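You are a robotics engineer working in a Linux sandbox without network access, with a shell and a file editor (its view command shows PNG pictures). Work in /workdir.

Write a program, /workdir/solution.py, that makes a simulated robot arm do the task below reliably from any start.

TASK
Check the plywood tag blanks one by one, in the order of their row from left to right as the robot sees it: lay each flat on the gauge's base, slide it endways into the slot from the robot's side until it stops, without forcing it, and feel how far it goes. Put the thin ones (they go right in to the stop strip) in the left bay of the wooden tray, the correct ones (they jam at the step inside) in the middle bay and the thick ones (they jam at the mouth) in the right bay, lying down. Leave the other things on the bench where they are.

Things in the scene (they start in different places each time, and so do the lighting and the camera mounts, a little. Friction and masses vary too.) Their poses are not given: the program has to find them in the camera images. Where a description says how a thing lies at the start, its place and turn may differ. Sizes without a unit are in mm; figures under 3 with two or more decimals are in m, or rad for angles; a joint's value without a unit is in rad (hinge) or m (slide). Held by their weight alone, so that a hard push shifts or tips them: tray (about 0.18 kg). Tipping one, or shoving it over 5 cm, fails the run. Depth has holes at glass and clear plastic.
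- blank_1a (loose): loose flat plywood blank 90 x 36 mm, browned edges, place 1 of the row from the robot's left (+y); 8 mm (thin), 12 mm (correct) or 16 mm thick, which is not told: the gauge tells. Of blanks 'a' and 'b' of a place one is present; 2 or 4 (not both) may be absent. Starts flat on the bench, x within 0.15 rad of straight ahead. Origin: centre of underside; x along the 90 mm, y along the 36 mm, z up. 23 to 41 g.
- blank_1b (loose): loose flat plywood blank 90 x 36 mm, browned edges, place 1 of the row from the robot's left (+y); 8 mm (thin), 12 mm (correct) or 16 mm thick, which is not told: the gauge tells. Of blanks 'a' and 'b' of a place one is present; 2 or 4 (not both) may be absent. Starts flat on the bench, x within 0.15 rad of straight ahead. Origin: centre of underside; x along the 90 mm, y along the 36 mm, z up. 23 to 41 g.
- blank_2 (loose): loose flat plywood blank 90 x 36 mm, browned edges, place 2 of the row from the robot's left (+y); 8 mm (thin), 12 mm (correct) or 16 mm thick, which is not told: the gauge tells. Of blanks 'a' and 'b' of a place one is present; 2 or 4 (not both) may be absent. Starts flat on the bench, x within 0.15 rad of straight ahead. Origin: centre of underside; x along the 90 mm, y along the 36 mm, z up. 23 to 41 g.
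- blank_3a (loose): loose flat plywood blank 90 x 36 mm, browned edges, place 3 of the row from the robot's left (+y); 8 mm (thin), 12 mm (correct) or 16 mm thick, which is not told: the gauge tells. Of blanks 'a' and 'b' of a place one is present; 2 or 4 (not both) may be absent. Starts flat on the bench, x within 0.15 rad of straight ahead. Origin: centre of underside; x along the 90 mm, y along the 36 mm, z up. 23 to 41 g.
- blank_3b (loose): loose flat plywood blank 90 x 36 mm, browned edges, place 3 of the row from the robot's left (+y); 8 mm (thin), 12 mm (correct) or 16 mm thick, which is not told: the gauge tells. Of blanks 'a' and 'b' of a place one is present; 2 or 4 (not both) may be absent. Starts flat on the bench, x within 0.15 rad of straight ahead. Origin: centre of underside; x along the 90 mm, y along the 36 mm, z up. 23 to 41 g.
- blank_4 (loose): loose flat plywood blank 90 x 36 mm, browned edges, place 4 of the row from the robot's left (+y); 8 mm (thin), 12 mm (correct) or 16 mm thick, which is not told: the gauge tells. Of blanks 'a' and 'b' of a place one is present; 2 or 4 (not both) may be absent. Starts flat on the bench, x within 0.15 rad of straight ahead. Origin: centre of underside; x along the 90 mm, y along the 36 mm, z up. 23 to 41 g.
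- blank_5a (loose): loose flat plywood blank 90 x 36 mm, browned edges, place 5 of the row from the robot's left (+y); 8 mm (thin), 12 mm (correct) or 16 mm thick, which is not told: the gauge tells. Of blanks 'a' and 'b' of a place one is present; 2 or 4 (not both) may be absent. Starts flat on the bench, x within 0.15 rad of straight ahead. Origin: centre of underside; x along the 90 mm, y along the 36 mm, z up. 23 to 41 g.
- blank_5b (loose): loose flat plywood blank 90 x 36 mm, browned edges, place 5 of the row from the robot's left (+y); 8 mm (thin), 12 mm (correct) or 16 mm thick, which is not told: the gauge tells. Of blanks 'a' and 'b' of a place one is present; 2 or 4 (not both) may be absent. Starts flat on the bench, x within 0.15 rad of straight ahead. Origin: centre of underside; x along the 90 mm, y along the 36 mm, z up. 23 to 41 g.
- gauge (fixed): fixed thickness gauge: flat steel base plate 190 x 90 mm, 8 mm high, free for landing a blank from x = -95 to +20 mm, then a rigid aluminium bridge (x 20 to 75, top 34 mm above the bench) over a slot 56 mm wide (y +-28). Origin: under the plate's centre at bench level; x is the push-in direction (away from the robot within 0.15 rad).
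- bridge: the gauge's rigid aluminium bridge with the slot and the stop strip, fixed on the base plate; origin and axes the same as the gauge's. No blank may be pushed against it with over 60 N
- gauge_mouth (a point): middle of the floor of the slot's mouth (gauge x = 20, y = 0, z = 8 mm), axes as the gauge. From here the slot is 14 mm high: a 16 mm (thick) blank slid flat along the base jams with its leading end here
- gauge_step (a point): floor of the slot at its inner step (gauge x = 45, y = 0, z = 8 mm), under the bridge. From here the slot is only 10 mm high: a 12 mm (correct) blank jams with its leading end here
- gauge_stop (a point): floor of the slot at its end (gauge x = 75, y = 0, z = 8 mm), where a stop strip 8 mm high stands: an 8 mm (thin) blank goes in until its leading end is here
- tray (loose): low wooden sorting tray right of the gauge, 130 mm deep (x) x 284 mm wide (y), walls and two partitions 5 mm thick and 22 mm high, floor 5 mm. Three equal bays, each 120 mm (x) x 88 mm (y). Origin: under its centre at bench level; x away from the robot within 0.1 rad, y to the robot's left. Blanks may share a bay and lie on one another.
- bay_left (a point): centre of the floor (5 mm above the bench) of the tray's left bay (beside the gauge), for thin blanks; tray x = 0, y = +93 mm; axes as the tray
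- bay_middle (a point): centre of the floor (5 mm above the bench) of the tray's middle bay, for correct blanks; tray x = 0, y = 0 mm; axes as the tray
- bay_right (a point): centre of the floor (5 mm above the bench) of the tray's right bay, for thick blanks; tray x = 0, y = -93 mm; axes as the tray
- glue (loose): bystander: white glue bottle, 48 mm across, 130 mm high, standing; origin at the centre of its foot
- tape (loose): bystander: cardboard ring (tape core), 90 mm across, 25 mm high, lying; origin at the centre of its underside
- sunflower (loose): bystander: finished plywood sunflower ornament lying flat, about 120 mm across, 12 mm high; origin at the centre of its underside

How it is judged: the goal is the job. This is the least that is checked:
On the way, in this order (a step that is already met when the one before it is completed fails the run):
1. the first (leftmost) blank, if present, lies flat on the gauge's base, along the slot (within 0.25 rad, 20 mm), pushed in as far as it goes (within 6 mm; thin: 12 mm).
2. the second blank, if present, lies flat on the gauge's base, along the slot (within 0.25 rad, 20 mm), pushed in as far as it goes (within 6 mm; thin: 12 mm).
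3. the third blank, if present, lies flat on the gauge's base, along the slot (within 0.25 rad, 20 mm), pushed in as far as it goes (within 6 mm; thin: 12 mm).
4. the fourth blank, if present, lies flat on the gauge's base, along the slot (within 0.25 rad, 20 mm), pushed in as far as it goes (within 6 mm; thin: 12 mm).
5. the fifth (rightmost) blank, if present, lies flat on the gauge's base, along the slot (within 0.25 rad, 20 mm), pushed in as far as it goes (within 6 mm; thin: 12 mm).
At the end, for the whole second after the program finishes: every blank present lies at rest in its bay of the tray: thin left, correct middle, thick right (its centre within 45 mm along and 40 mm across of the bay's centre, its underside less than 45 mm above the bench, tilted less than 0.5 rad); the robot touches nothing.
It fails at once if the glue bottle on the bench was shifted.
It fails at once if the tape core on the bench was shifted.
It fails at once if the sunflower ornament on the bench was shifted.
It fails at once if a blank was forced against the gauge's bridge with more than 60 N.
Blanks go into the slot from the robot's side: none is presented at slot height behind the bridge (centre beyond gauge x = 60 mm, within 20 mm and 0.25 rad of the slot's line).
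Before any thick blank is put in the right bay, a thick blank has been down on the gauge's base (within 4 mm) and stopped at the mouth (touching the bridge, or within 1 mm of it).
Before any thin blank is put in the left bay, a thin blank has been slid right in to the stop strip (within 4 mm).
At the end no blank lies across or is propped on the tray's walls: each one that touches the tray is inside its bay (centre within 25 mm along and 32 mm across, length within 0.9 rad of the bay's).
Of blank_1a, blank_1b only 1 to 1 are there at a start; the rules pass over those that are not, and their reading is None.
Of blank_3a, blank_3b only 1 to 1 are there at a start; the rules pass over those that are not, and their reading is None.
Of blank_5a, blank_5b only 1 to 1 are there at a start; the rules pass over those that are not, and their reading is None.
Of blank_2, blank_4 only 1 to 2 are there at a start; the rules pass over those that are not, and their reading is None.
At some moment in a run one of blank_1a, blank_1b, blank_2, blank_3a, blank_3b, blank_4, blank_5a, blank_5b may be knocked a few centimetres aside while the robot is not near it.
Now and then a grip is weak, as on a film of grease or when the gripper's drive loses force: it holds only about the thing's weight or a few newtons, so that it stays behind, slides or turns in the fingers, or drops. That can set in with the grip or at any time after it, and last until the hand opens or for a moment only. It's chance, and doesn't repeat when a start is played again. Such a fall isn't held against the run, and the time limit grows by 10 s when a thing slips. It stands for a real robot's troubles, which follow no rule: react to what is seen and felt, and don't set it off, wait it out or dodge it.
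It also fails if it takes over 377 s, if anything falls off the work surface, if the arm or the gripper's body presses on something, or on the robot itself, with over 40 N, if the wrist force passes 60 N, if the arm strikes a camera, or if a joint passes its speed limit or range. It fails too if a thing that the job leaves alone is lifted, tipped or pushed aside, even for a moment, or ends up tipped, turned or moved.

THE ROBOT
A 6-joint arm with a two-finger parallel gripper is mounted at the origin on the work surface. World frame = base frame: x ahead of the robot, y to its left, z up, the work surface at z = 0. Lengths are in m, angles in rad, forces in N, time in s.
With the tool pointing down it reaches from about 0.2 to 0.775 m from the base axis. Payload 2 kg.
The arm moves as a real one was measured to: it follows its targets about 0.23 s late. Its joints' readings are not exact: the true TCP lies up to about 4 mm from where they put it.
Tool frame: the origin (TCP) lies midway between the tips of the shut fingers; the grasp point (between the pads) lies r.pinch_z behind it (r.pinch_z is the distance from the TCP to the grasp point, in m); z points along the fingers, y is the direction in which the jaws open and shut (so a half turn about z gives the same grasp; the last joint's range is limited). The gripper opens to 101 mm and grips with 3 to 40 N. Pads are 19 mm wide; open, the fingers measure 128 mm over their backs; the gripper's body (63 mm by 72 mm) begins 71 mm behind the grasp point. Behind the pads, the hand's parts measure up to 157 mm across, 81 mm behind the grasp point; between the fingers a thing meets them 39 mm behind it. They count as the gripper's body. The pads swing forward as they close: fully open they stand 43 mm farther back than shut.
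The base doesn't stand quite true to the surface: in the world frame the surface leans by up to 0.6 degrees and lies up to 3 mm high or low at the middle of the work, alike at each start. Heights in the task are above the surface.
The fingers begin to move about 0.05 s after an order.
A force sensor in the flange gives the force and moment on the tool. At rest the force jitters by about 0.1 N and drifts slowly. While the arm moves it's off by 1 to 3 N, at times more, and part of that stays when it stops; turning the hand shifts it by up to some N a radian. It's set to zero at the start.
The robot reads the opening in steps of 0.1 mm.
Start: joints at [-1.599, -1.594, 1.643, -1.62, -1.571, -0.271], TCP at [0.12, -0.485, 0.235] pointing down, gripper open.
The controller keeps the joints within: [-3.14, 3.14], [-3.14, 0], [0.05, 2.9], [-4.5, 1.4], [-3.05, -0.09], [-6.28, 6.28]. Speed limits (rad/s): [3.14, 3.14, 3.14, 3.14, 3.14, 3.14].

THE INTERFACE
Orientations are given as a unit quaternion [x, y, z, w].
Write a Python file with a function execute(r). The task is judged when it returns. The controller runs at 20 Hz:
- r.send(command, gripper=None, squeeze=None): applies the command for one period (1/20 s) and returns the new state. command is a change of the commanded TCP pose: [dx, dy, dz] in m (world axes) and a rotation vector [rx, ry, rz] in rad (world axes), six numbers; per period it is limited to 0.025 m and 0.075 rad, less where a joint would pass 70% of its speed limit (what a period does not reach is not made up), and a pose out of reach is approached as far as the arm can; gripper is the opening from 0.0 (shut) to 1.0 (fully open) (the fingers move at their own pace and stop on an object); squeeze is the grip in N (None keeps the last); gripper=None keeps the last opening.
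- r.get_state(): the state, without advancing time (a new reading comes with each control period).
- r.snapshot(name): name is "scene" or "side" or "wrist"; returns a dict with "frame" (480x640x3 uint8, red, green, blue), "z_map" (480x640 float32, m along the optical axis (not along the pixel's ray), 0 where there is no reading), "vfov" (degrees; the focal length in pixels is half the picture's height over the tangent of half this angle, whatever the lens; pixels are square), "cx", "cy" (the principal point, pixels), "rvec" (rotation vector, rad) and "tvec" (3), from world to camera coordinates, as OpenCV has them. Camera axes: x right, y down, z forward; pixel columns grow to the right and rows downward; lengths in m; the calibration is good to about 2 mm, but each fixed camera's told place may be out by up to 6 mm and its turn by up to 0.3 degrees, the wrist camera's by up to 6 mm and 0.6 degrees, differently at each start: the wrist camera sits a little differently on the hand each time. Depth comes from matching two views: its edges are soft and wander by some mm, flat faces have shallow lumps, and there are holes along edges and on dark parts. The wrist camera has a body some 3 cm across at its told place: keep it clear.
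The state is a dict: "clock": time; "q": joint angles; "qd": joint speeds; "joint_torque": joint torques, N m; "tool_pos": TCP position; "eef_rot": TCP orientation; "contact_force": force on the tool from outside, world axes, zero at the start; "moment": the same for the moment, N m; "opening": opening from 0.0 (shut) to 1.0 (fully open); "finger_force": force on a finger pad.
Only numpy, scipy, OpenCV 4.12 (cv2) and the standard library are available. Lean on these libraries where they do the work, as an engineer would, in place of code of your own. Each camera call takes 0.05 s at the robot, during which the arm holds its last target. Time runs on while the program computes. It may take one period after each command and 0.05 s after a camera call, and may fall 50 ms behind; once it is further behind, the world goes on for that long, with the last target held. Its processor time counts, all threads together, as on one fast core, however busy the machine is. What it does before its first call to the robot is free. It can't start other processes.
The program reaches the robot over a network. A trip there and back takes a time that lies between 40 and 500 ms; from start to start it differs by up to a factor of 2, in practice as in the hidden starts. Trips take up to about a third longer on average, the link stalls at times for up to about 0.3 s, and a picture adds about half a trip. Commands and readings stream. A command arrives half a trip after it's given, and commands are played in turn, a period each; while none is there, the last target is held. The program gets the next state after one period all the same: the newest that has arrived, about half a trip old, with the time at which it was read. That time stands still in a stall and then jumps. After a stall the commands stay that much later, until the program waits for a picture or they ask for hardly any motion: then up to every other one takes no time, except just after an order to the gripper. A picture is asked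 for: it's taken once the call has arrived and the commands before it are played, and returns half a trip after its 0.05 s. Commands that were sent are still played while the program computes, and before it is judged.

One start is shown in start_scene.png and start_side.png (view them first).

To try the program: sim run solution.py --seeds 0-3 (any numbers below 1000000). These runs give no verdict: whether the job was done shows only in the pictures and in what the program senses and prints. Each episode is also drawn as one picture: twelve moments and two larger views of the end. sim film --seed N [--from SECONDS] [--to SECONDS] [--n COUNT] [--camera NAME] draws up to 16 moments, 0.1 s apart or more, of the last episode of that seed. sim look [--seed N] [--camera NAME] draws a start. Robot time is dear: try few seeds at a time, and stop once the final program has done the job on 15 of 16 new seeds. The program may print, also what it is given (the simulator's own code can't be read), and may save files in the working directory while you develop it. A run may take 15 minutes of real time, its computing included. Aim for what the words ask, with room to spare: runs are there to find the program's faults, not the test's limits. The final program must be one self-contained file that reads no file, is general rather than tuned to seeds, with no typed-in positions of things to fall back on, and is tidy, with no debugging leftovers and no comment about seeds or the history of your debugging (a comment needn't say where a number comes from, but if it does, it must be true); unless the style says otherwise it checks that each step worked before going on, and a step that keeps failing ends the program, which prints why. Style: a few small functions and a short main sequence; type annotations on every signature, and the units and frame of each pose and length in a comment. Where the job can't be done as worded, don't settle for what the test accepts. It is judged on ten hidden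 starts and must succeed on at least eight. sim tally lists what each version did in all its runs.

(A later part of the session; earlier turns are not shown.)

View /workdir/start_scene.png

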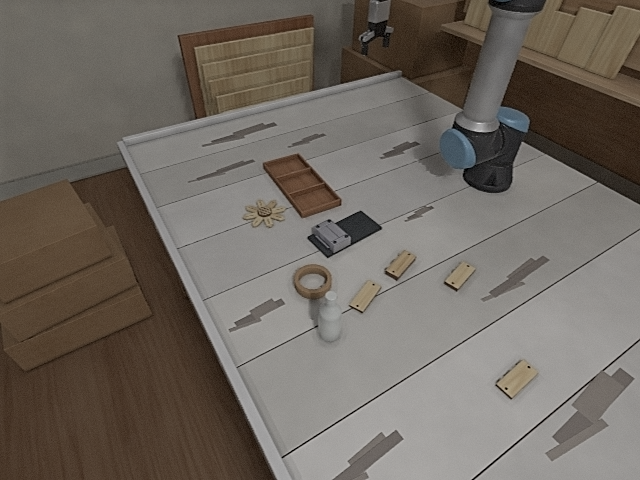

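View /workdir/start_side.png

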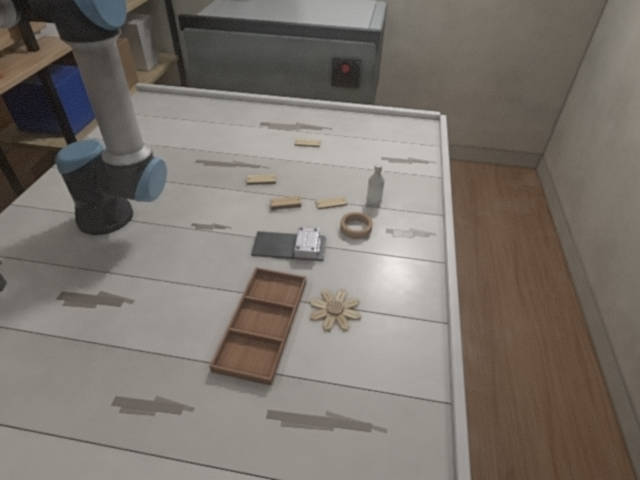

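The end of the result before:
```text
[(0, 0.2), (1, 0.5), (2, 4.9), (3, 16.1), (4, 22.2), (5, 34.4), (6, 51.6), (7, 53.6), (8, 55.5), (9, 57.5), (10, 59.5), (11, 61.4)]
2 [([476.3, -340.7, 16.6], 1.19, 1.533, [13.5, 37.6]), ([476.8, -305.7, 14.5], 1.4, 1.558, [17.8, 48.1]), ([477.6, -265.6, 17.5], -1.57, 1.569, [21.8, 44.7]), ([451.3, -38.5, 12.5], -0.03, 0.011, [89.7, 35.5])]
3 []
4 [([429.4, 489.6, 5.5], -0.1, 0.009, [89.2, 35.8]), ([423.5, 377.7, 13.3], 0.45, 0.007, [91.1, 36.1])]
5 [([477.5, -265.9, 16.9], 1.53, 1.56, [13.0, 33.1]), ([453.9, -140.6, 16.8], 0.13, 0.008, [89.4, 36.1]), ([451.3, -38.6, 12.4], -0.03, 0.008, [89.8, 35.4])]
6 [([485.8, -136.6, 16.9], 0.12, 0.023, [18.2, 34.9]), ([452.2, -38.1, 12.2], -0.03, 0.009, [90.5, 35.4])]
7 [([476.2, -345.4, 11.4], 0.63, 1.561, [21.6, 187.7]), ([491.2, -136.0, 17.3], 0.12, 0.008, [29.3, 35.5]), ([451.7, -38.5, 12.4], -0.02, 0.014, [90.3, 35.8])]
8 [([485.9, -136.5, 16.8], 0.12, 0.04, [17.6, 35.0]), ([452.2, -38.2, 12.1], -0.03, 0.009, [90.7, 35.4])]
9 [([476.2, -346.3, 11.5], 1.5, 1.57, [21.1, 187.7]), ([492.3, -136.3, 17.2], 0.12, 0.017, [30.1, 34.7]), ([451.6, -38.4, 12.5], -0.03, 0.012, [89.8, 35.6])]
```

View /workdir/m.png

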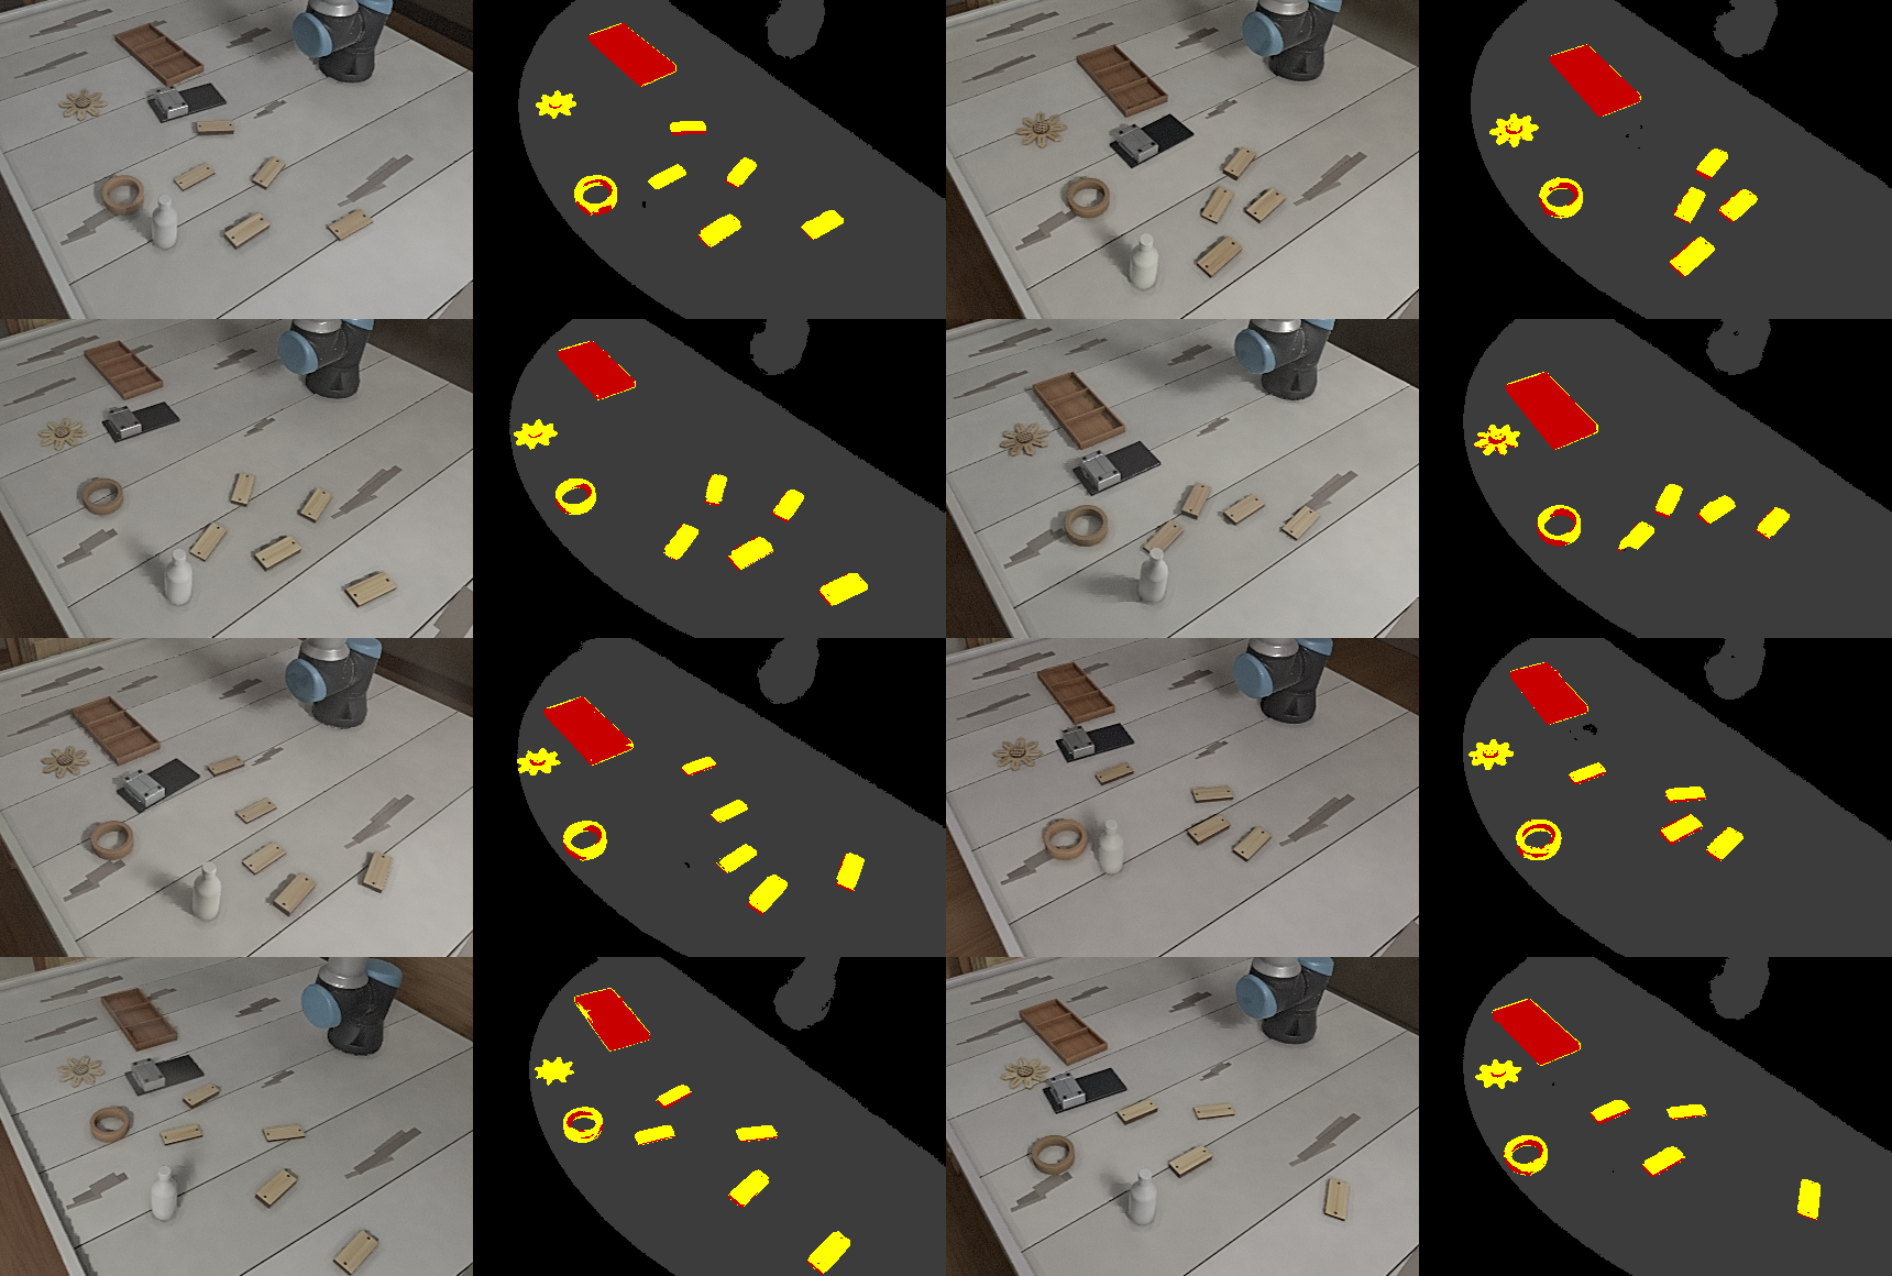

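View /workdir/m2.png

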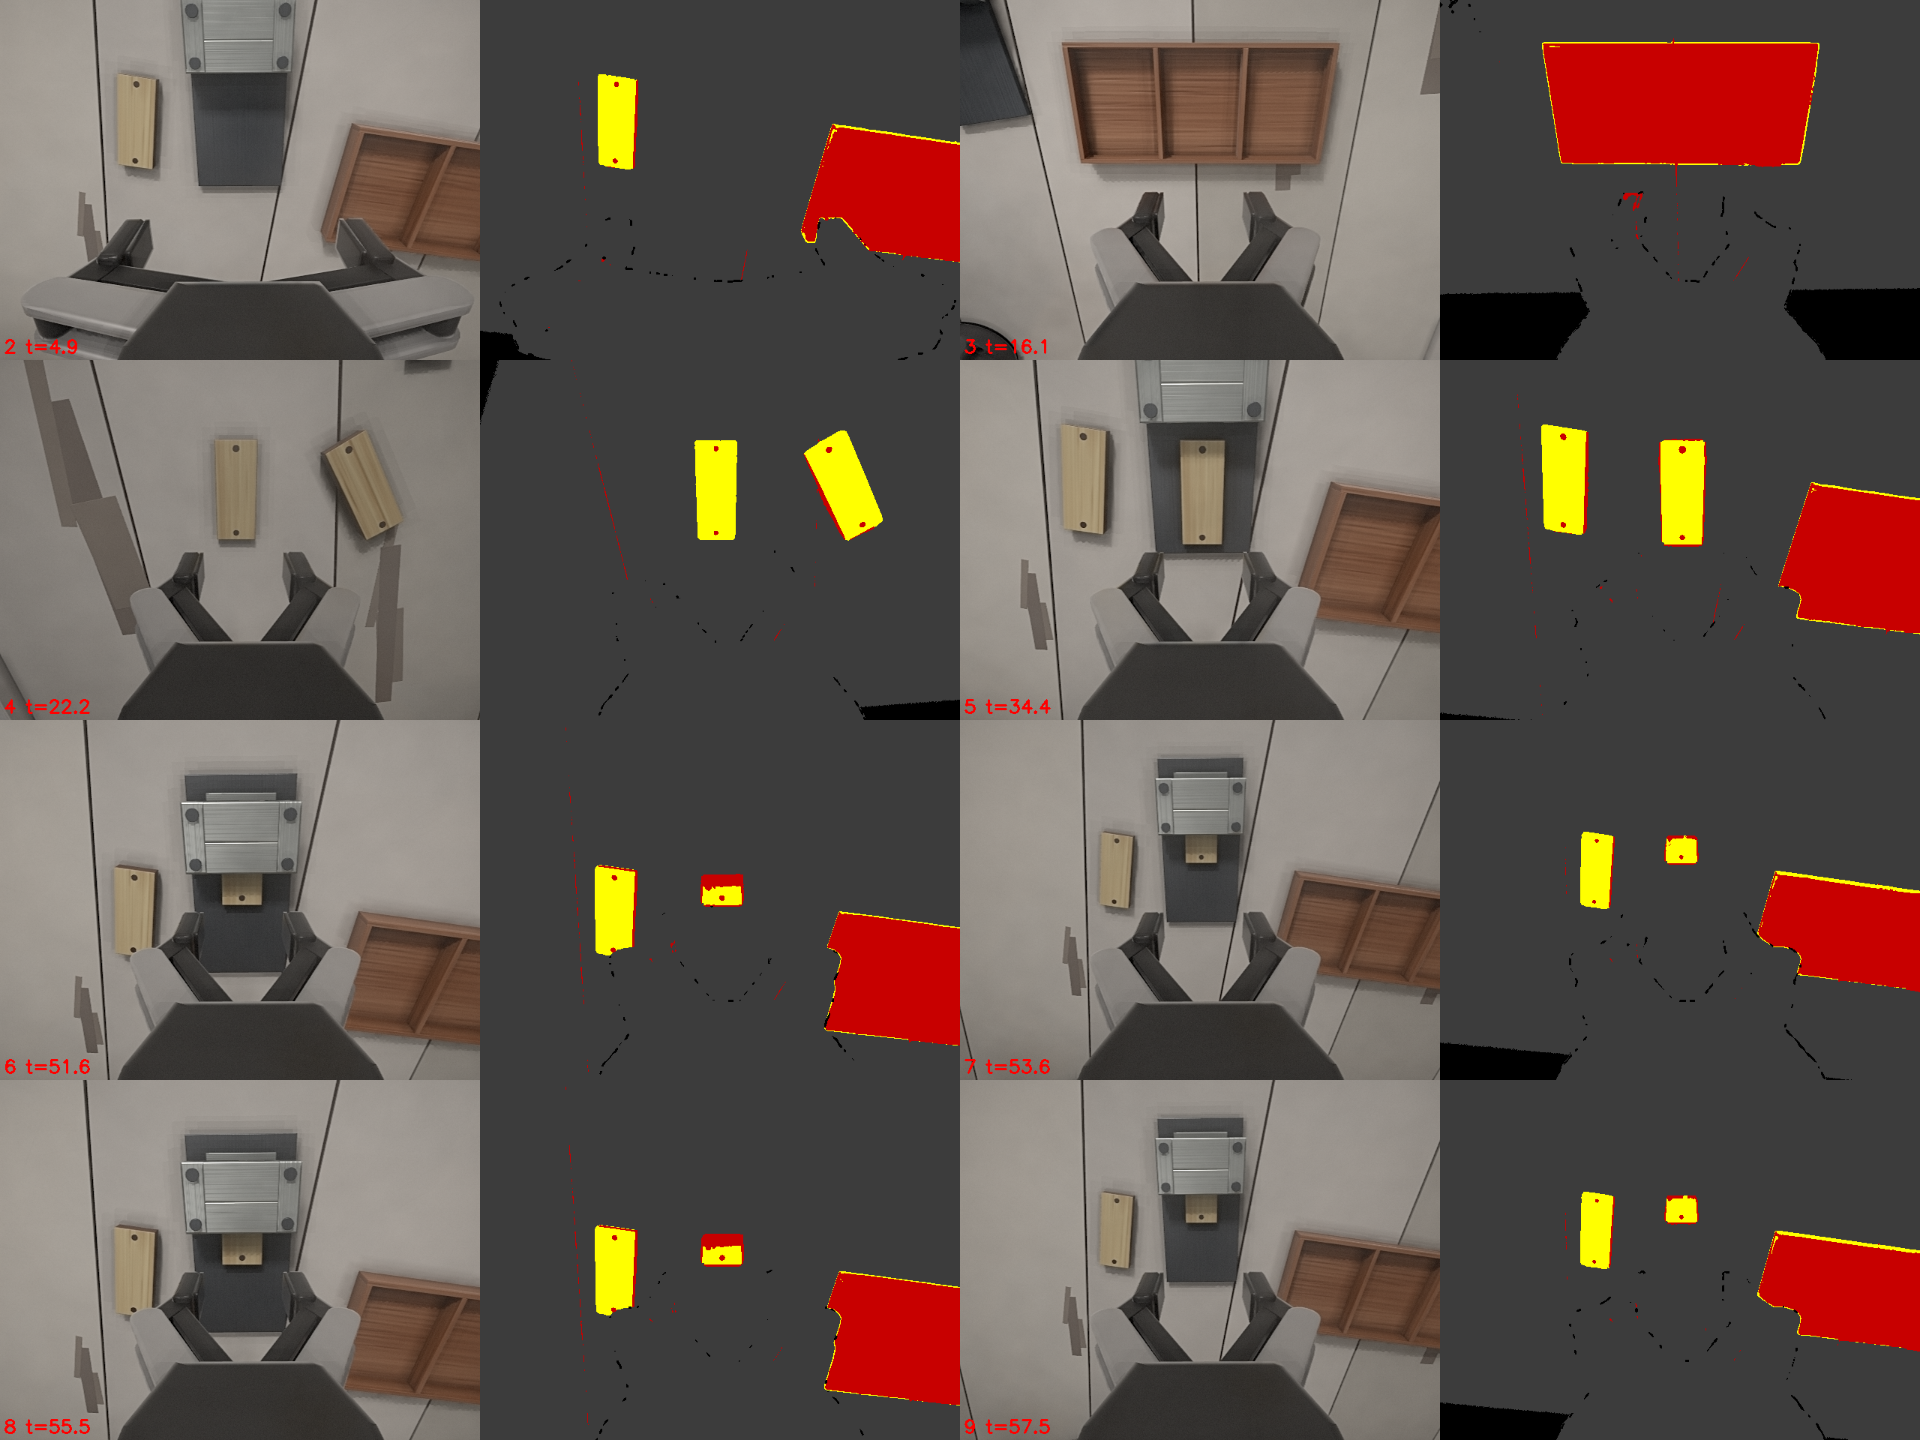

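```bash
cd /workdir; python3 -c "import matplotlib" ; cat > tl.py <<'E'
import pickle,sys,numpy as np
log,shots=pickle.load(open(f'd/r{sys.argv[1]}.pk','rb'));a,b=map(float,sys.argv[2:4]);k=int(sys.argv[4]) if len(sys.argv)>4 else 1
P=shots[0][2]['tool_pos'].copy()
for i,(c,g,q,s) in enumerate(log):
    P=P+c[:3]
    if a<=s['clock']<=b and i%k==0: print('%.2f'%s['clock'],(s['tool_pos']*1e3).round(1),'lag',((P-s['tool_pos'])*1e3).round(1),'F',s['contact_force'].round(1),'o%.1f ff%.1f'%(s['opening']*101,s['finger_force']),'' if g is None else 'g')
E
python3 tl.py 1 4.9 8.5 5; python3 tl.py 1 8.5 12 1; python3 tl.py 1 22 36 5; python3 tl.py 1 36 50.5 3
```

```text
5.06 [ 433.9 -149.3  110. ] lag [ 0. -0. -0.] F [0.9 4.7 0.6] o101.0 ff0.0 g
5.31 [ 433.9 -149.3  110. ] lag [0. 0. 0.] F [0.7 4.7 0.3] o88.5 ff0.0 g
5.56 [ 433.9 -149.3  110. ] lag [ 0. -0.  0.] F [0.9 4.6 0.2] o53.3 ff0.0 g
5.81 [ 433.9 -149.3  110. ] lag [ 0. -0.  0.] F [0.6 4.6 0.2] o17.4 ff0.0 g
6.04 [ 433.9 -149.3  110. ] lag [ 1.4  0.3 -5.9] F [0.8 4.5 0.2] o-0.0 ff0.0 
6.30 [ 434.5 -149.3  108.3] lag [ 11.8   2.9 -49.6] F [0.8 4.6 0.4] o-0.0 ff0.0 
6.56 [ 441.5 -148.1   80.9] lag [ 14.2   3.9 -61.4] F [0.6 5.5 1.1] o-0.0 ff0.0 
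6.81 [ 451.6 -145.5   38.1] lag [  4.5   1.5 -20.1] F [ 0.8  5.4 -1.9] o-0.0 ff0.0 
7.06 [ 455.5 -144.2   20.8] lag [ 0.7  0.2 -2.8] F [ 1.1  4.5 -0.2] o-0.0 ff0.0 
7.31 [ 456.  -144.1   18.3] lag [ 0.1  0.  -0.3] F [0.7 4.5 0.7] o-0.0 ff0.0 
7.55 [ 456.1 -144.1   18. ] lag [ 0.  -0.  -0.8] F [0.7 4.4 0.4] o-0.0 ff0.0 
7.81 [ 456.1 -144.1   17.6] lag [ 0.  -0.  -1.4] F [0.9 4.7 0.5] o-0.0 ff0.0 
8.06 [ 456.1 -144.1   16.7] lag [ 0.  -0.  -1.5] F [0.5 4.8 0.8] o-0.0 ff0.0 
8.30 [ 456.1 -144.1   15.7] lag [ 0.  -0.  -1.5] F [0.8 4.6 0.9] o-0.0 ff0.0 
8.52 [ 456.1 -144.1   14.9] lag [ 0.  -0.  -1.5] F [0.5 4.6 0.8] o-0.0 ff0.0 
8.55 [ 456.1 -144.1   14.7] lag [ 0.  -0.  -1.5] F [0.9 4.8 0.7] o-0.0 ff0.0 
8.61 [ 456.1 -144.1   14.5] lag [ 0.  -0.  -1.5] F [0.8 4.8 0.5] o-0.0 ff0.0 
8.66 [ 456.1 -144.1   14.3] lag [ 0.  -0.  -1.5] F [0.6 4.5 0.4] o-0.0 ff0.0 
8.71 [ 456.2 -144.1   14.1] lag [ 0.  -0.  -1.5] F [0.8 4.3 0.4] o-0.0 ff0.0 
8.74 [ 456.2 -144.1   14. ] lag [ 0.  -0.  -1.6] F [0.9 4.4 0.4] o-0.0 ff0.0 
8.82 [ 456.2 -144.1   13.7] lag [ 0.  -0.  -1.5] F [0.7 4.3 0.7] o-0.0 ff0.0 
8.86 [ 456.2 -144.1   13.5] lag [ 0.  -0.  -1.5] F [0.6 4.4 0.5] o-0.0 ff0.0 
8.91 [ 456.2 -144.1   13.3] lag [ 0.  -0.  -1.5] F [0.5 4.5 0.2] o-0.0 ff0.0 
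8.96 [ 456.2 -144.1   13.1] lag [ 0.  -0.  -1.5] F [0.5 4.8 0.4] o-0.0 ff0.0 
9.01 [ 456.2 -144.1   12.9] lag [ 0.  -0.  -1.5] F [0.6 4.6 0.3] o-0.0 ff0.0 
9.06 [ 456.2 -144.1   12.7] lag [ 0.  -0.  -1.5] F [0.9 4.5 0.3] o-0.0 ff0.0 
9.10 [ 456.2 -144.1   12.6] lag [ 0.  -0.  -1.5] F [0.7 4.6 0.4] o-0.0 ff0.0 
9.16 [ 456.2 -144.1   12.3] lag [ 0.  -0.  -1.5] F [0.9 4.5 0.7] o-0.0 ff0.0 
9.21 [ 456.2 -144.1   12.1] lag [ 0.  -0.  -1.5] F [0.8 4.5 0.7] o-0.0 ff0.0 
9.27 [ 456.2 -144.1   11.9] lag [ 0.  -0.  -1.5] F [1.1 4.8 0.5] o-0.0 ff0.0 
9.31 [ 456.2 -144.1   11.7] lag [ 0.  -0.  -1.5] F [0.9 4.8 0.4] o-0.0 ff0.0 
9.36 [ 456.2 -144.1   11.5] lag [ 0.  -0.  -1.5] F [0.8 4.5 0.4] o-0.0 ff0.0 
9.40 [ 456.2 -144.1   11.4] lag [ 0.  -0.  -1.5] F [0.8 4.7 0.2] o-0.0 ff0.0 
9.46 [ 456.2 -144.1   11.1] lag [ 0.  -0.  -1.5] F [ 1.   4.7 -0.1] o-0.0 ff0.0 
9.50 [ 456.2 -144.1   11. ] lag [ 0.  -0.  -1.5] F [1.  4.8 0.3] o-0.0 ff0.0 
9.56 [ 456.2 -144.1   10.7] lag [ 0.  -0.  -1.5] F [1.2 4.7 0.7] o-0.0 ff0.0 
9.61 [ 456.2 -144.1   10.6] lag [ 0.  -0.  -1.5] F [0.8 4.8 0.6] o-0.0 ff0.0 
9.64 [ 456.2 -144.1   10.4] lag [ 0.  -0.  -1.6] F [1.  4.5 0.4] o-0.0 ff0.0 
9.71 [ 456.2 -144.1   10.2] lag [ 0.  -0.  -1.5] F [1.1 4.9 0.7] o-0.0 ff0.0 
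9.75 [ 456.2 -144.1   10. ] lag [ 0.  -0.  -1.5] F [1.  4.7 1. ] o-0.0 ff0.0 
9.78 [ 456.2 -144.1    9.9] lag [ 0.  -0.  -1.6] F [1.1 4.5 0.6] o-0.0 ff0.0 
9.86 [ 456.2 -144.1    9.6] lag [ 0.  -0.  -1.5] F [0.8 4.7 0.6] o-0.0 ff0.0 
9.91 [ 456.2 -144.1    9.4] lag [ 0.  -0.  -1.5] F [0.7 4.5 0.5] o-0.0 ff0.0 
9.96 [ 456.2 -144.1    9.2] lag [ 0.  -0.  -1.5] F [0.6 4.6 0.6] o-0.0 ff0.0 
10.00 [ 456.2 -144.1    9. ] lag [ 0.  -0.  -1.5] F [0.9 4.7 0.2] o-0.0 ff0.0 
10.06 [ 456.2 -144.1    8.8] lag [ 0.  -0.  -1.5] F [0.9 4.7 0.5] o-0.0 ff0.0 
10.09 [ 456.2 -144.1    8.6] lag [ 0.  -0.  -1.6] F [1.1 4.7 0.4] o-0.0 ff0.0 
10.15 [ 456.2 -144.1    8.4] lag [ 0.  -0.  -1.5] F [1.  4.6 0.7] o-0.0 ff0.0 
10.21 [ 456.2 -144.1    8.2] lag [ 0.  -0.  -1.5] F [1.  4.7 0.8] o-0.0 ff0.0 
10.26 [ 456.2 -144.1    8. ] lag [ 0.  -0.  -1.5] F [1.2 4.7 0.5] o-0.0 ff0.0 
10.31 [ 456.2 -144.1    7.8] lag [ 0.  -0.  -1.5] F [1.1 4.5 0.4] o-0.0 ff0.0 
10.37 [ 456.2 -144.1    7.5] lag [ 0.  -0.  -1.5] F [0.9 4.5 0.4] o-0.0 ff0.0 
10.39 [ 456.2 -144.1    7.4] lag [ 0.  -0.  -1.6] F [1.  4.5 0.2] o-0.0 ff0.0 
10.45 [ 456.2 -144.1    7.2] lag [ 0.  -0.  -1.5] F [1.1 4.8 0.8] o-0.0 ff0.0 
10.52 [ 456.2 -144.1    7. ] lag [ 0.  -0.  -1.5] F [1.2 4.3 0.6] o-0.0 ff0.0 
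10.55 [ 456.2 -144.1    6.8] lag [ 0.  -0.  -1.5] F [1.3 4.6 0.4] o-0.0 ff0.0 
10.62 [ 456.2 -144.1    6.7] lag [-0.   0.  -1.6] F [-1.6  6.5  8.1] o0.0 ff3.9 
10.66 [ 456.2 -144.2    6.6] lag [-0.   0.1 -1.7] F [-3.9  7.3 12.6] o0.0 ff6.0 
10.69 [ 456.2 -144.2    6.6] lag [-0.  0.  0.] F [-5.3  7.8 15.8] o0.0 ff7.7 
10.75 [ 456.3 -144.2    6.6] lag [-0.   0.   0.1] F [-7.8  9.4 21.8] o0.0 ff10.7 
10.81 [ 456.3 -144.2    6.5] lag [-0.   0.1  0.1] F [-10.8  10.5  27.6] o0.1 ff13.7 
10.86 [ 456.3 -144.2    6.5] lag [-0.1  0.1  0.1] F [-12.6  11.8  32.9] o0.1 ff16.3 
10.91 [ 456.3 -144.3    6.5] lag [-0.1  0.1  0.1] F [-12.5  11.7  32.2] o0.1 ff16.0 
10.97 [ 456.3 -144.2    6.6] lag [-0.   0.1  0.1] F [-8.9  9.8 22.2] o0.1 ff10.9 
11.00 [ 456.2 -144.2    6.6] lag [0. 0. 0.] F [-7.3  8.6 18. ] o0.1 ff8.9 
11.07 [ 456.2 -144.2    6.6] lag [ 0.  0. -0.] F [-4.5  7.6 12. ] o0.0 ff5.8 
11.11 [ 456.2 -144.1    6.6] lag [ 0. -0. -0.] F [-3.2  7.3  9.6] o0.0 ff4.6 
11.16 [ 456.2 -144.1    6.7] lag [ 0. -0. -0.] F [-2.3  6.7  7. ] o0.0 ff3.5 
11.21 [ 456.2 -144.2    6.7] lag [-0.   0.  -0.1] F [-1.5  6.1  6.1] o0.0 ff2.8 
11.25 [ 456.2 -144.1    6.7] lag [0.  0.  1.4] F [-1.1  6.   5.2] o0.0 ff2.4 
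11.31 [ 456.2 -144.1    6.7] lag [-0.   0.   5.4] F [-0.8  5.8  4.3] o0.0 ff2.0 
11.36 [ 456.2 -144.1    6.7] lag [-0.1  0.  11.2] F [-0.5  5.7  4.2] o0.0 ff1.8 
11.41 [ 456.2 -144.1    6.7] lag [-0.1  0.1 18.3] F [-0.3  5.5  3.4] o0.0 ff1.7 
11.44 [ 456.2 -144.1    6.7] lag [-0.2  0.1 26.1] F [0.2 5.  2.5] o-0.0 ff1.1 
11.48 [ 456.2 -144.1    6.8] lag [-0.2  0.1 33.7] F [1.3 4.5 0.1] o-0.0 ff0.0 
11.56 [ 456.1 -144.1    8.2] lag [-0.2  0.1 39.4] F [ 1.1  4.4 -0.4] o-0.0 ff0.0 
11.61 [ 456.1 -144.1   10.5] lag [-0.2  0.1 43. ] F [ 0.2  4.6 -0.9] o-0.0 ff0.0 
11.66 [ 456.1 -144.1   14. ] lag [-0.2  0.1 43.5] F [ 0.5  3.7 -0.7] o-0.0 ff0.0 
11.71 [ 456.1 -144.1   18.7] lag [-0.2  0.1 40.2] F [ 0.9  3.6 -1.1] o-0.0 ff0.0 
11.76 [ 456.1 -144.1   24.4] lag [-0.3  0.2 34.6] F [ 1.8  4.2 -0.1] o-0.0 ff0.0 
11.81 [ 456.2 -144.2   30.5] lag [-0.4  0.2 28.4] F [ 1.   5.  -0.4] o-0.0 ff0.0 
11.86 [ 456.3 -144.2   36.7] lag [-0.4  0.3 22.2] F [0.2 4.8 0.9] o-0.0 ff0.0 
11.89 [ 456.3 -144.2   40.7] lag [-0.5  0.3 18.3] F [0.7 5.6 1.3] o-0.0 ff0.0 
11.96 [ 456.3 -144.2   47.4] lag [-0.5  0.3 11.6] F [1.8 4.2 1. ] o-0.0 ff0.0 
12.00 [ 456.3 -144.2   50.5] lag [-0.4  0.3  8.4] F [ 2.   3.6 -0.4] o-0.0 ff0.0 
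22.54 [400.6 483.4  75. ] lag [ 10.7   0.9 -18.3] F [1.3 4.2 0.7] o52.0 ff0.0 
22.77 [404.8 484.   68.3] lag [ 25.5   2.  -43.9] F [1.7 3.9 1.8] o52.0 ff0.0 
23.04 [422.2 485.4  38.4] lag [  8.9   0.6 -15.4] F [ 1.6  3.9 -0.8] o52.0 ff0.0 
23.29 [429.8 485.8  25. ] lag [ 1.3  0.2 -2.1] F [1.5 3.8 0.7] o52.0 ff0.0 
23.54 [430.9 486.   23.2] lag [ 0.2  0.  -0.2] F [1.1 4.1 0.5] o52.0 ff0.0 
23.77 [431.1 486.   23. ] lag [ 0.1 -0.  -7. ] F [1.3 4.1 0.5] o52.0 ff0.0 
24.04 [431.2 486.   19.6] lag [  0.1  -0.1 -17.1] F [1.5 4.4 0.4] o52.0 ff0.0 
24.29 [431.2 486.    8.7] lag [  0.1  -0.1 -15.4] F [2.  3.7 0.9] o52.0 ff0.0 
24.54 [431.3 485.9  -2.4] lag [ 0.  -0.  -4.7] F [ 1.9  3.5 -0.4] o52.0 ff0.0 
24.80 [431.3 485.9  -6.5] lag [ 0.   0.  -0.6] F [1.4 4.2 0.2] o52.0 ff0.0 
25.04 [431.3 485.9  -7. ] lag [ 0.  -0.  -0.1] F [1.3 3.9 0.7] o52.0 ff0.0 g
25.29 [431.5 486.   -6.8] lag [-0.2 -0.1 -0.3] F [1.5 4.  2.7] o34.9 ff23.8 g
25.55 [431.5 486.   -6.8] lag [-0.2 -0.1  5.4] F [1.2 4.  2.9] o34.9 ff23.9 
25.79 [431.2 485.8  -5.5] lag [ 0.1  0.1 41.4] F [ 1.1  3.9 -1.4] o34.9 ff23.6 
26.04 [431.4 486.   18. ] lag [-0.1 -0.5 29.8] F [ 1.9  3.9 -0.1] o34.9 ff23.6 
26.29 [431.5 486.   42.3] lag [  0.4 -15.6   5.5] F [ 1.7  3.9 -0.3] o34.9 ff23.6 
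26.54 [431.6 478.3  47.1] lag [  1.6 -41.9   0.7] F [ 0.7  4.3 -0.7] o34.9 ff23.6 
26.78 [432.7 454.8  47.7] lag [  2.5 -67.4   0.1] F [1.  4.7 0.1] o34.9 ff23.6 
27.04 [434.6 415.2  47.9] lag [  3.  -88.3  -0.1] F [0.8 4.2 1.2] o34.9 ff23.6 
27.29 [435.9 381.2  47.9] lag [ 4.400e+00 -1.227e+02 -1.000e-01] F [ 0.7  5.1 -0.2] o34.9 ff23.6 
27.53 [438.7 326.2  48.1] lag [   4.5 -140.5   -0.3] F [2.4 3.8 0.9] o34.9 ff23.6 
27.79 [441.9 256.2  48.1] lag [   4.2 -144.1   -0.3] F [-0.5  3.8  1.4] o34.9 ff23.6 
28.04 [444.9 184.   48.1] lag [   4.  -142.4   -0.3] F [ 1.9  5.  -0.3] o34.9 ff23.6 
28.30 [447.9 108.8  47.9] lag [ 3.500e+00 -1.314e+02 -1.000e-01] F [ 1.6  3.6 -1. ] o34.9 ff23.6 
28.54 [450.5  41.3  47.9] lag [ 3.10e+00 -1.18e+02 -1.00e-01] F [2.7 2.3 1.2] o34.9 ff23.6 
28.79 [452.6 -22.   47.8] lag [  2.5 -95.   -0. ] F [1.8 5.4 0.9] o34.9 ff23.6 
29.03 [454.3 -73.7  47.8] lag [  1.7 -66.3  -0. ] F [2.3 3.7 0.5] o34.9 ff23.6 
29.29 [ 455.5 -115.    47.8] lag [  0.7 -29.1  -0. ] F [ 0.3  3.7 -0.4] o34.9 ff23.6 
29.54 [ 456.1 -137.4   47.8] lag [ 0.1 -6.7  0. ] F [ 1.2  4.5 -0.6] o34.9 ff23.6 
29.79 [ 456.2 -143.2   47.8] lag [ 0.  -0.9  0. ] F [ 0.8  4.9 -0.3] o34.9 ff23.6 
30.02 [ 456.2 -144.    47.8] lag [ 0.  -0.1 -5.4] F [ 0.8  4.8 -0.6] o34.9 ff23.6 
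30.29 [ 456.3 -144.1   46.7] lag [ -0.1   0.1 -32.3] F [1.  4.6 1. ] o34.9 ff23.6 
30.53 [ 456.4 -144.2   29.2] lag [ -0.2   0.1 -16.3] F [ 1.1  3.9 -0.3] o34.9 ff23.6 
30.79 [ 456.1 -144.    15.2] lag [ 0.  -0.  -2.3] F [0.6 4.1 0.8] o34.9 ff23.6 
31.05 [ 456.1 -144.1   13.1] lag [ 0.  -0.  -0.2] F [ 1.   4.6 -0.1] o34.9 ff23.6 
31.29 [ 456.1 -144.1   12.9] lag [ 0.  -0.  -2.6] F [1.  4.4 0.4] o34.9 ff23.6 
31.54 [ 456.2 -144.1   11.9] lag [ 0.  -0.  -5.9] F [1.3 4.6 0.1] o34.9 ff23.6 
31.80 [ 456.2 -144.1    8.2] lag [ 0.  -0.  -3.3] F [0.7 4.6 0.2] o34.9 ff23.6 
32.04 [ 456.2 -144.1    5.5] lag [ 0.  -0.  -0.6] F [1.1 4.5 0.3] o34.9 ff23.6 
32.27 [ 456.2 -144.1    5. ] lag [ 0.  -0.  -0.1] F [0.8 4.7 0.4] o34.9 ff23.6 g
32.53 [ 456.2 -144.1    4.9] lag [-0.  0. -0.] F [0.8 4.6 0.5] o51.9 ff0.0 g
32.79 [ 456.2 -144.1    4.9] lag [ 0.  -0.  30.3] F [0.6 4.7 0.4] o52.0 ff0.0 
33.05 [ 456.1 -144.1   17.8] lag [ 0.1 -0.  55.6] F [0.6 5.1 0. ] o52.0 ff0.0 
33.29 [ 456.7 -144.4   53.3] lag [-18.6  -1.9  21.7] F [2.  4.3 0.9] o52.0 ff0.0 
33.54 [ 450.  -145.1   71.9] lag [-23.6  -2.8   3.1] F [0.7 5.8 0.4] o52.0 ff0.0 
33.79 [ 431.7 -147.3   74.7] lag [-5.3 -0.5  0.3] F [1.4 4.5 0. ] o52.0 ff0.0 
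34.04 [ 427.1 -147.8   75. ] lag [-0.7 -0.1  0. ] F [ 1.2  4.2 -0.2] o52.0 ff0.0 
34.67 [ 426.4 -147.8   75. ] lag [ -0.2   0.1 -10.6] F [1.1 4.5 0.2] o52.0 ff0.0 
34.92 [ 426.4 -147.9   70.7] lag [ -0.8   0.3 -35.2] F [1.1 4.  1.3] o52.0 ff0.0 
35.17 [ 426.  -147.8   46.9] lag [ -0.4   0.2 -12.9] F [ 1.1  3.4 -0.1] o52.0 ff0.0 
35.42 [ 425.7 -147.6   36. ] lag [-0.   0.  -1.9] F [1.  5.2 0.5] o52.0 ff0.0 
35.66 [ 425.6 -147.6   34.3] lag [ 0.  -0.  -0.2] F [0.6 4.6 0.4] o52.0 ff0.0 
35.90 [ 425.6 -147.6   34.1] lag [ 0.1 -0.  -7. ] F [0.8 4.8 0.7] o52.0 ff0.0 
36.06 [ 425.7 -147.6   33.1] lag [  0.1  -0.  -14.1] F [1.  4.6 0.6] o52.0 ff0.0 
36.22 [ 425.7 -147.6   29. ] lag [  0.1  -0.  -17.9] F [0.7 4.8 0. ] o52.0 ff0.0 
36.36 [ 425.8 -147.6   22.8] lag [  0.1  -0.  -17.4] F [1.2 4.  0.8] o52.0 ff0.0 
36.49 [ 425.8 -147.7   16.1] lag [  0.   0. -12.] F [1.3 4.2 0.7] o52.0 ff0.0 
36.67 [ 425.8 -147.7    8.7] lag [ 0.   0.  -4.6] F [1.  4.4 1.1] o52.0 ff0.0 
36.82 [ 425.8 -147.6    5.5] lag [ 0.  -0.  -1.4] F [ 0.8  4.4 -0.2] o52.0 ff0.0 
36.96 [ 425.8 -147.6    4.5] lag [ 0.  -0.  -0.4] F [0.9 4.6 1.1] o52.0 ff0.0 
37.12 [ 425.8 -147.7    4.2] lag [ 0.  -0.  -0.1] F [0.7 4.5 0.5] o52.0 ff0.0 g
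37.27 [ 425.8 -147.7    4.1] lag [-0.  0. -0.] F [0.7 4.6 0.5] o48.0 ff0.0 g
37.42 [ 425.9 -147.7    4.2] lag [-0.1  0.1 -0.1] F [0.9 4.6 2.3] o35.6 ff9.8 g
37.57 [ 425.9 -147.7    4.2] lag [-0.1  0.1 -0.1] F [0.8 4.5 2.1] o35.6 ff9.8 g
37.69 [ 425.9 -147.7    4.2] lag [1.5 0.2 0.4] F [1.  4.3 2.2] o35.6 ff9.8 
37.87 [ 425.9 -147.7    4.2] lag [4.5 0.3 0.4] F [0.6 4.3 0. ] o35.6 ff9.7 
38.01 [ 426.8 -147.6    4.4] lag [3.6 0.2 0.2] F [ 0.8  4.4 -0.2] o35.6 ff9.7 
38.17 [ 429.1 -147.4    4.6] lag [1.4 0.1 0.1] F [0.6 4.6 0.5] o35.6 ff9.7 
38.32 [ 430.  -147.4    4.6] lag [0.5 0.  0. ] F [0.6 4.4 0.1] o35.6 ff9.7 
38.46 [ 430.3 -147.4    4.6] lag [0.8 0.1 0. ] F [1.1 4.5 0.2] o35.6 ff9.7 
38.62 [ 430.4 -147.4    4.6] lag [4.  0.5 0.1] F [ 1.   4.3 -0.2] o35.6 ff9.7 
38.77 [ 431.  -147.3    4.6] lag [3.4 0.4 0. ] F [0.8 4.5 0.6] o35.6 ff9.7 
38.92 [ 433.  -147.     4.6] lag [1.4 0.2 0. ] F [ 0.9  4.3 -0.2] o35.6 ff9.7 
39.06 [ 433.9 -146.9    4.6] lag [0.5 0.1 0. ] F [ 0.7  4.5 -0.2] o35.6 ff9.7 
39.22 [ 434.2 -146.9    4.6] lag [0.3 0.  0. ] F [0.4 4.8 0.2] o35.6 ff9.7 
39.38 [ 434.3 -146.8    4.6] lag [0.9 0.1 0. ] F [1.2 4.5 0.1] o35.6 ff9.7 
39.51 [ 434.5 -146.8    4.6] lag [1.3 0.2 0. ] F [0.8 4.4 0.2] o35.6 ff9.7 
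39.67 [ 434.9 -146.8    4.6] lag [1.5 0.2 0. ] F [0.7 4.9 0.2] o35.6 ff9.7 
39.80 [ 435.4 -146.7    4.6] lag [1.6 0.2 0. ] F [0.6 5.1 0.3] o35.6 ff9.7 
39.97 [ 436.  -146.6    4.6] lag [1.5 0.2 0. ] F [ 0.6  4.7 -0.2] o35.6 ff9.7 
40.12 [ 436.6 -146.6    4.6] lag [1.6 0.2 0. ] F [0.2 4.7 0.2] o35.6 ff9.7 
40.27 [ 437.1 -146.5    4.6] lag [1.7 0.2 0. ] F [ 0.8  4.6 -0.2] o35.6 ff9.7 
40.42 [ 437.6 -146.4    4.6] lag [1.7 0.2 0. ] F [0.4 4.7 0.1] o35.6 ff9.7 
40.57 [ 438.2 -146.4    4.6] lag [1.8 0.2 0. ] F [ 0.4  4.7 -0. ] o35.6 ff9.7 
40.73 [ 438.8 -146.3    4.6] lag [1.7 0.2 0. ] F [ 0.4  4.4 -0.2] o35.6 ff9.7 
40.87 [ 439.4 -146.2    4.7] lag [1.8 0.2 0. ] F [0.7 4.5 0. ] o35.6 ff9.7 
41.01 [ 439.9 -146.1    4.7] lag [1.8 0.2 0. ] F [1.1 5.  0.1] o35.6 ff9.7 
41.17 [ 440.6 -146.1    4.7] lag [1.8 0.2 0. ] F [1.1 4.5 0.2] o35.6 ff9.7 
41.33 [ 441.2 -146.     4.7] lag [1.7 0.2 0. ] F [0.8 4.6 0.3] o35.6 ff9.7 
41.47 [ 441.8 -145.9    4.7] lag [1.6 0.2 0. ] F [0.2 4.5 0.8] o35.6 ff9.7 
41.62 [ 442.4 -145.8    4.7] lag [0.9 0.1 0. ] F [ 0.7  4.5 -0.1] o35.6 ff9.7 
41.77 [ 442.9 -145.8    4.7] lag [0.4 0.  0. ] F [0.5 4.4 0.2] o35.6 ff9.7 
41.92 [ 443.2 -145.7    4.7] lag [0.3 0.  0. ] F [0.2 4.7 0.3] o35.6 ff9.7 
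42.06 [ 443.3 -145.7    4.7] lag [2.5 0.3 0. ] F [0.6 4.6 0.2] o35.6 ff9.7 
42.20 [ 443.4 -145.7    4.7] lag [6.4 0.8 0.1] F [0.5 4.5 0.2] o35.6 ff9.7 
42.36 [ 444.7 -145.5    4.7] lag [9.4 1.2 0.1] F [0.9 4.5 0.3] o35.6 ff9.7 
42.52 [ 447.8 -145.1    4.7] lag [9.9 1.2 0.1] F [ 1.2  4.5 -0.2] o35.6 ff9.7 
42.67 [ 451.7 -144.7    4.7] lag [7.5 0.9 0.1] F [0.4 5.  0.4] o35.6 ff9.7 
42.82 [ 455.5 -144.2    4.8] lag [3.7 0.5 0. ] F [ 0.8  4.5 -0. ] o35.6 ff9.7 
42.96 [ 457.8 -143.9    4.8] lag [1.4 0.2 0. ] F [ 0.7  4.3 -0.2] o35.6 ff9.7 
43.11 [ 458.8 -143.8    4.8] lag [0.4 0.  0. ] F [ 0.2  4.7 -0.2] o35.6 ff9.7 
43.27 [ 459.1 -143.7    4.8] lag [0.3 0.  0. ] F [0.5 4.6 0.1] o35.6 ff9.7 
43.41 [ 459.1 -143.7    4.8] lag [0.8 0.1 0. ] F [0.3 4.6 0.2] o35.6 ff9.7 
43.58 [ 459.3 -143.7    4.8] lag [1.3 0.1 0. ] F [ 0.5  4.4 -0. ] o35.6 ff9.7 
43.71 [ 459.7 -143.6    4.8] lag [1.5 0.2 0. ] F [0.6 4.3 0.1] o35.6 ff9.7 
43.87 [ 460.2 -143.6    4.8] lag [1.5 0.2 0. ] F [ 0.7  4.5 -0. ] o35.6 ff9.7 
44.00 [ 460.7 -143.5    4.8] lag [1.6 0.2 0. ] F [0.4 4.3 0.1] o35.6 ff9.7 
44.16 [ 461.4 -143.4    4.8] lag [1.6 0.2 0. ] F [0.7 4.2 0.4] o35.6 ff9.7 
44.31 [ 462.  -143.3    4.8] lag [1.6 0.2 0. ] F [ 0.7  4.6 -0.2] o35.6 ff9.7 
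44.47 [ 462.6 -143.3    4.8] lag [1.6 0.2 0. ] F [0.5 4.8 0. ] o35.6 ff9.7 
44.62 [ 463.2 -143.2    4.8] lag [1.6 0.2 0. ] F [0.6 4.4 0.1] o35.6 ff9.7 
44.76 [ 463.7 -143.1    4.8] lag [1.6 0.2 0. ] F [ 0.7  4.5 -0.5] o35.6 ff9.7 
44.91 [ 464.3 -143.     4.8] lag [1.6 0.2 0. ] F [ 0.9  4.3 -0. ] o35.6 ff9.7 
45.07 [ 465.  -143.     4.8] lag [1.6 0.2 0. ] F [0.6 4.4 0. ] o35.6 ff9.7 
45.23 [ 465.6 -142.9    4.8] lag [1.5 0.2 0. ] F [ 0.6  3.9 -0. ] o35.6 ff9.7 
45.38 [ 466.2 -142.8    4.8] lag [1.5 0.2 0. ] F [0.7 4.3 0.1] o35.6 ff9.7 
45.52 [ 466.8 -142.7    4.8] lag [1.4 0.2 0. ] F [ 0.6  4.4 -0.3] o35.6 ff9.7 
45.67 [ 467.4 -142.7    4.8] lag [0.8 0.1 0. ] F [ 0.5  4.2 -0.2] o35.6 ff9.7 
45.82 [ 467.8 -142.6    4.8] lag [0.3 0.  0. ] F [0.9 3.9 0.1] o35.6 ff9.7 
45.97 [ 468.  -142.6    4.8] lag [1.2 0.1 0. ] F [0.8 4.5 0.2] o35.6 ff9.7 
46.12 [ 468.1 -142.6    4.8] lag [3.8 0.5 0. ] F [ 0.7  4.1 -0.2] o35.6 ff9.7 
46.25 [ 468.6 -142.5    4.8] lag [7.1 0.9 0.1] F [0.3 4.1 0.1] o35.6 ff9.7 
46.41 [ 470.5 -142.3    4.9] lag [9.4 1.2 0.1] F [ 0.1  5.2 -0.3] o35.6 ff9.7 
46.57 [ 473.8 -141.9    4.9] lag [10.2  1.3  0.1] F [ 0.4  4.3 -0.2] o35.6 ff9.7 
46.73 [ 477.8 -141.3    4.9] lag [9.3 1.2 0.1] F [ 0.8  4.  -0.2] o35.6 ff9.7 
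46.88 [ 481.8 -140.8    4.9] lag [7.1 0.9 0.1] F [0.7 4.8 0.2] o35.6 ff9.7 
47.02 [ 485.1 -140.4    5. ] lag [3.9 0.5 0. ] F [0.3 4.9 0.2] o35.6 ff9.7 
47.17 [ 487.5 -140.1    5. ] lag [1.4 0.2 0. ] F [ 0.3  4.7 -0.3] o35.6 ff9.7 
47.33 [ 488.5 -140.     5. ] lag [0.4 0.  0. ] F [0.4 4.4 0.1] o35.6 ff9.7 
47.47 [ 488.8 -139.9    5. ] lag [0.3 0.  0. ] F [ 0.4  4.3 -0.2] o35.6 ff9.7 
47.62 [ 488.9 -139.9    5. ] lag [0.8 0.1 0. ] F [0.7 4.3 0. ] o35.6 ff9.7 
47.77 [ 489.1 -139.9    5. ] lag [1.3 0.1 0. ] F [0.3 4.9 0.1] o35.6 ff9.7 
47.92 [ 489.5 -139.9    5. ] lag [1.5 0.2 0. ] F [0.5 4.4 0. ] o35.6 ff9.7 
48.07 [ 490.  -139.8    5. ] lag [1.5 0.2 0. ] F [0.9 4.1 0.2] o35.6 ff9.7 
48.22 [ 490.6 -139.7    5. ] lag [1.6 0.2 0. ] F [1.3 4.4 0.2] o35.6 ff9.7 
48.35 [ 491.1 -139.7    5. ] lag [1.6 0.2 0. ] F [0.9 4.4 0. ] o35.6 ff9.7 
48.50 [ 491.7 -139.6    5. ] lag [1.6 0.2 0. ] F [1.1 4.8 0.3] o35.6 ff9.7 
48.67 [ 492.4 -139.5    5. ] lag [1.6 0.2 0. ] F [0.2 4.3 0. ] o35.6 ff9.7 
48.83 [ 493.  -139.4    5. ] lag [1.5 0.2 0. ] F [0.6 4.6 0.2] o35.6 ff9.7 
48.97 [ 493.3 -139.4    4.9] lag [1.8 0.2 0.1] F [-2.2  3.6  0.4] o35.6 ff9.7 
49.12 [ 493.4 -139.4    4.7] lag [2.3 0.3 0.3] F [-5.6  2.9  0.7] o35.6 ff9.7 
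49.27 [ 493.6 -139.4    4.6] lag [-0.2  0.   0.1] F [-9.9  2.2  3.3] o35.6 ff9.9 
49.39 [ 493.7 -139.5    4.6] lag [-0.2  0.1  0.1] F [-11.    2.    4.8] o35.6 ff10.1 
49.55 [ 493.4 -139.5    4.6] lag [0.  0.1 0.1] F [-3.8  2.7  1.2] o35.6 ff9.7 
49.72 [ 493.3 -139.4    4.6] lag [0.1 0.  0.1] F [-1.2  3.7  0.8] o35.6 ff9.7 g
49.85 [ 493.3 -139.5    4.7] lag [0.1 0.1 0. ] F [-1.7  3.3  2.4] o34.9 ff25.4 g
50.00 [ 493.4 -139.4    4.7] lag [-0. -0.  0.] F [0.9 4.4 0.8] o48.3 ff0.0 g
50.17 [ 493.4 -139.4    4.7] lag [-0.  -0.   6.1] F [0.7 4.2 0.5] o52.0 ff0.0 
50.32 [ 493.4 -139.4    4.8] lag [ 0.  -0.  30.3] F [0.8 4.3 0.3] o52.0 ff0.0 
50.47 [ 493.3 -139.3    8.6] lag [ 0.2 -0.1 53.6] F [0.9 4.1 0.3] o52.0 ff0.0 
Traceback (most recent call last):
  File "<string>", line 1, in <module>
    import matplotlib
ModuleNotFoundError: No module named 'matplotlib'
```

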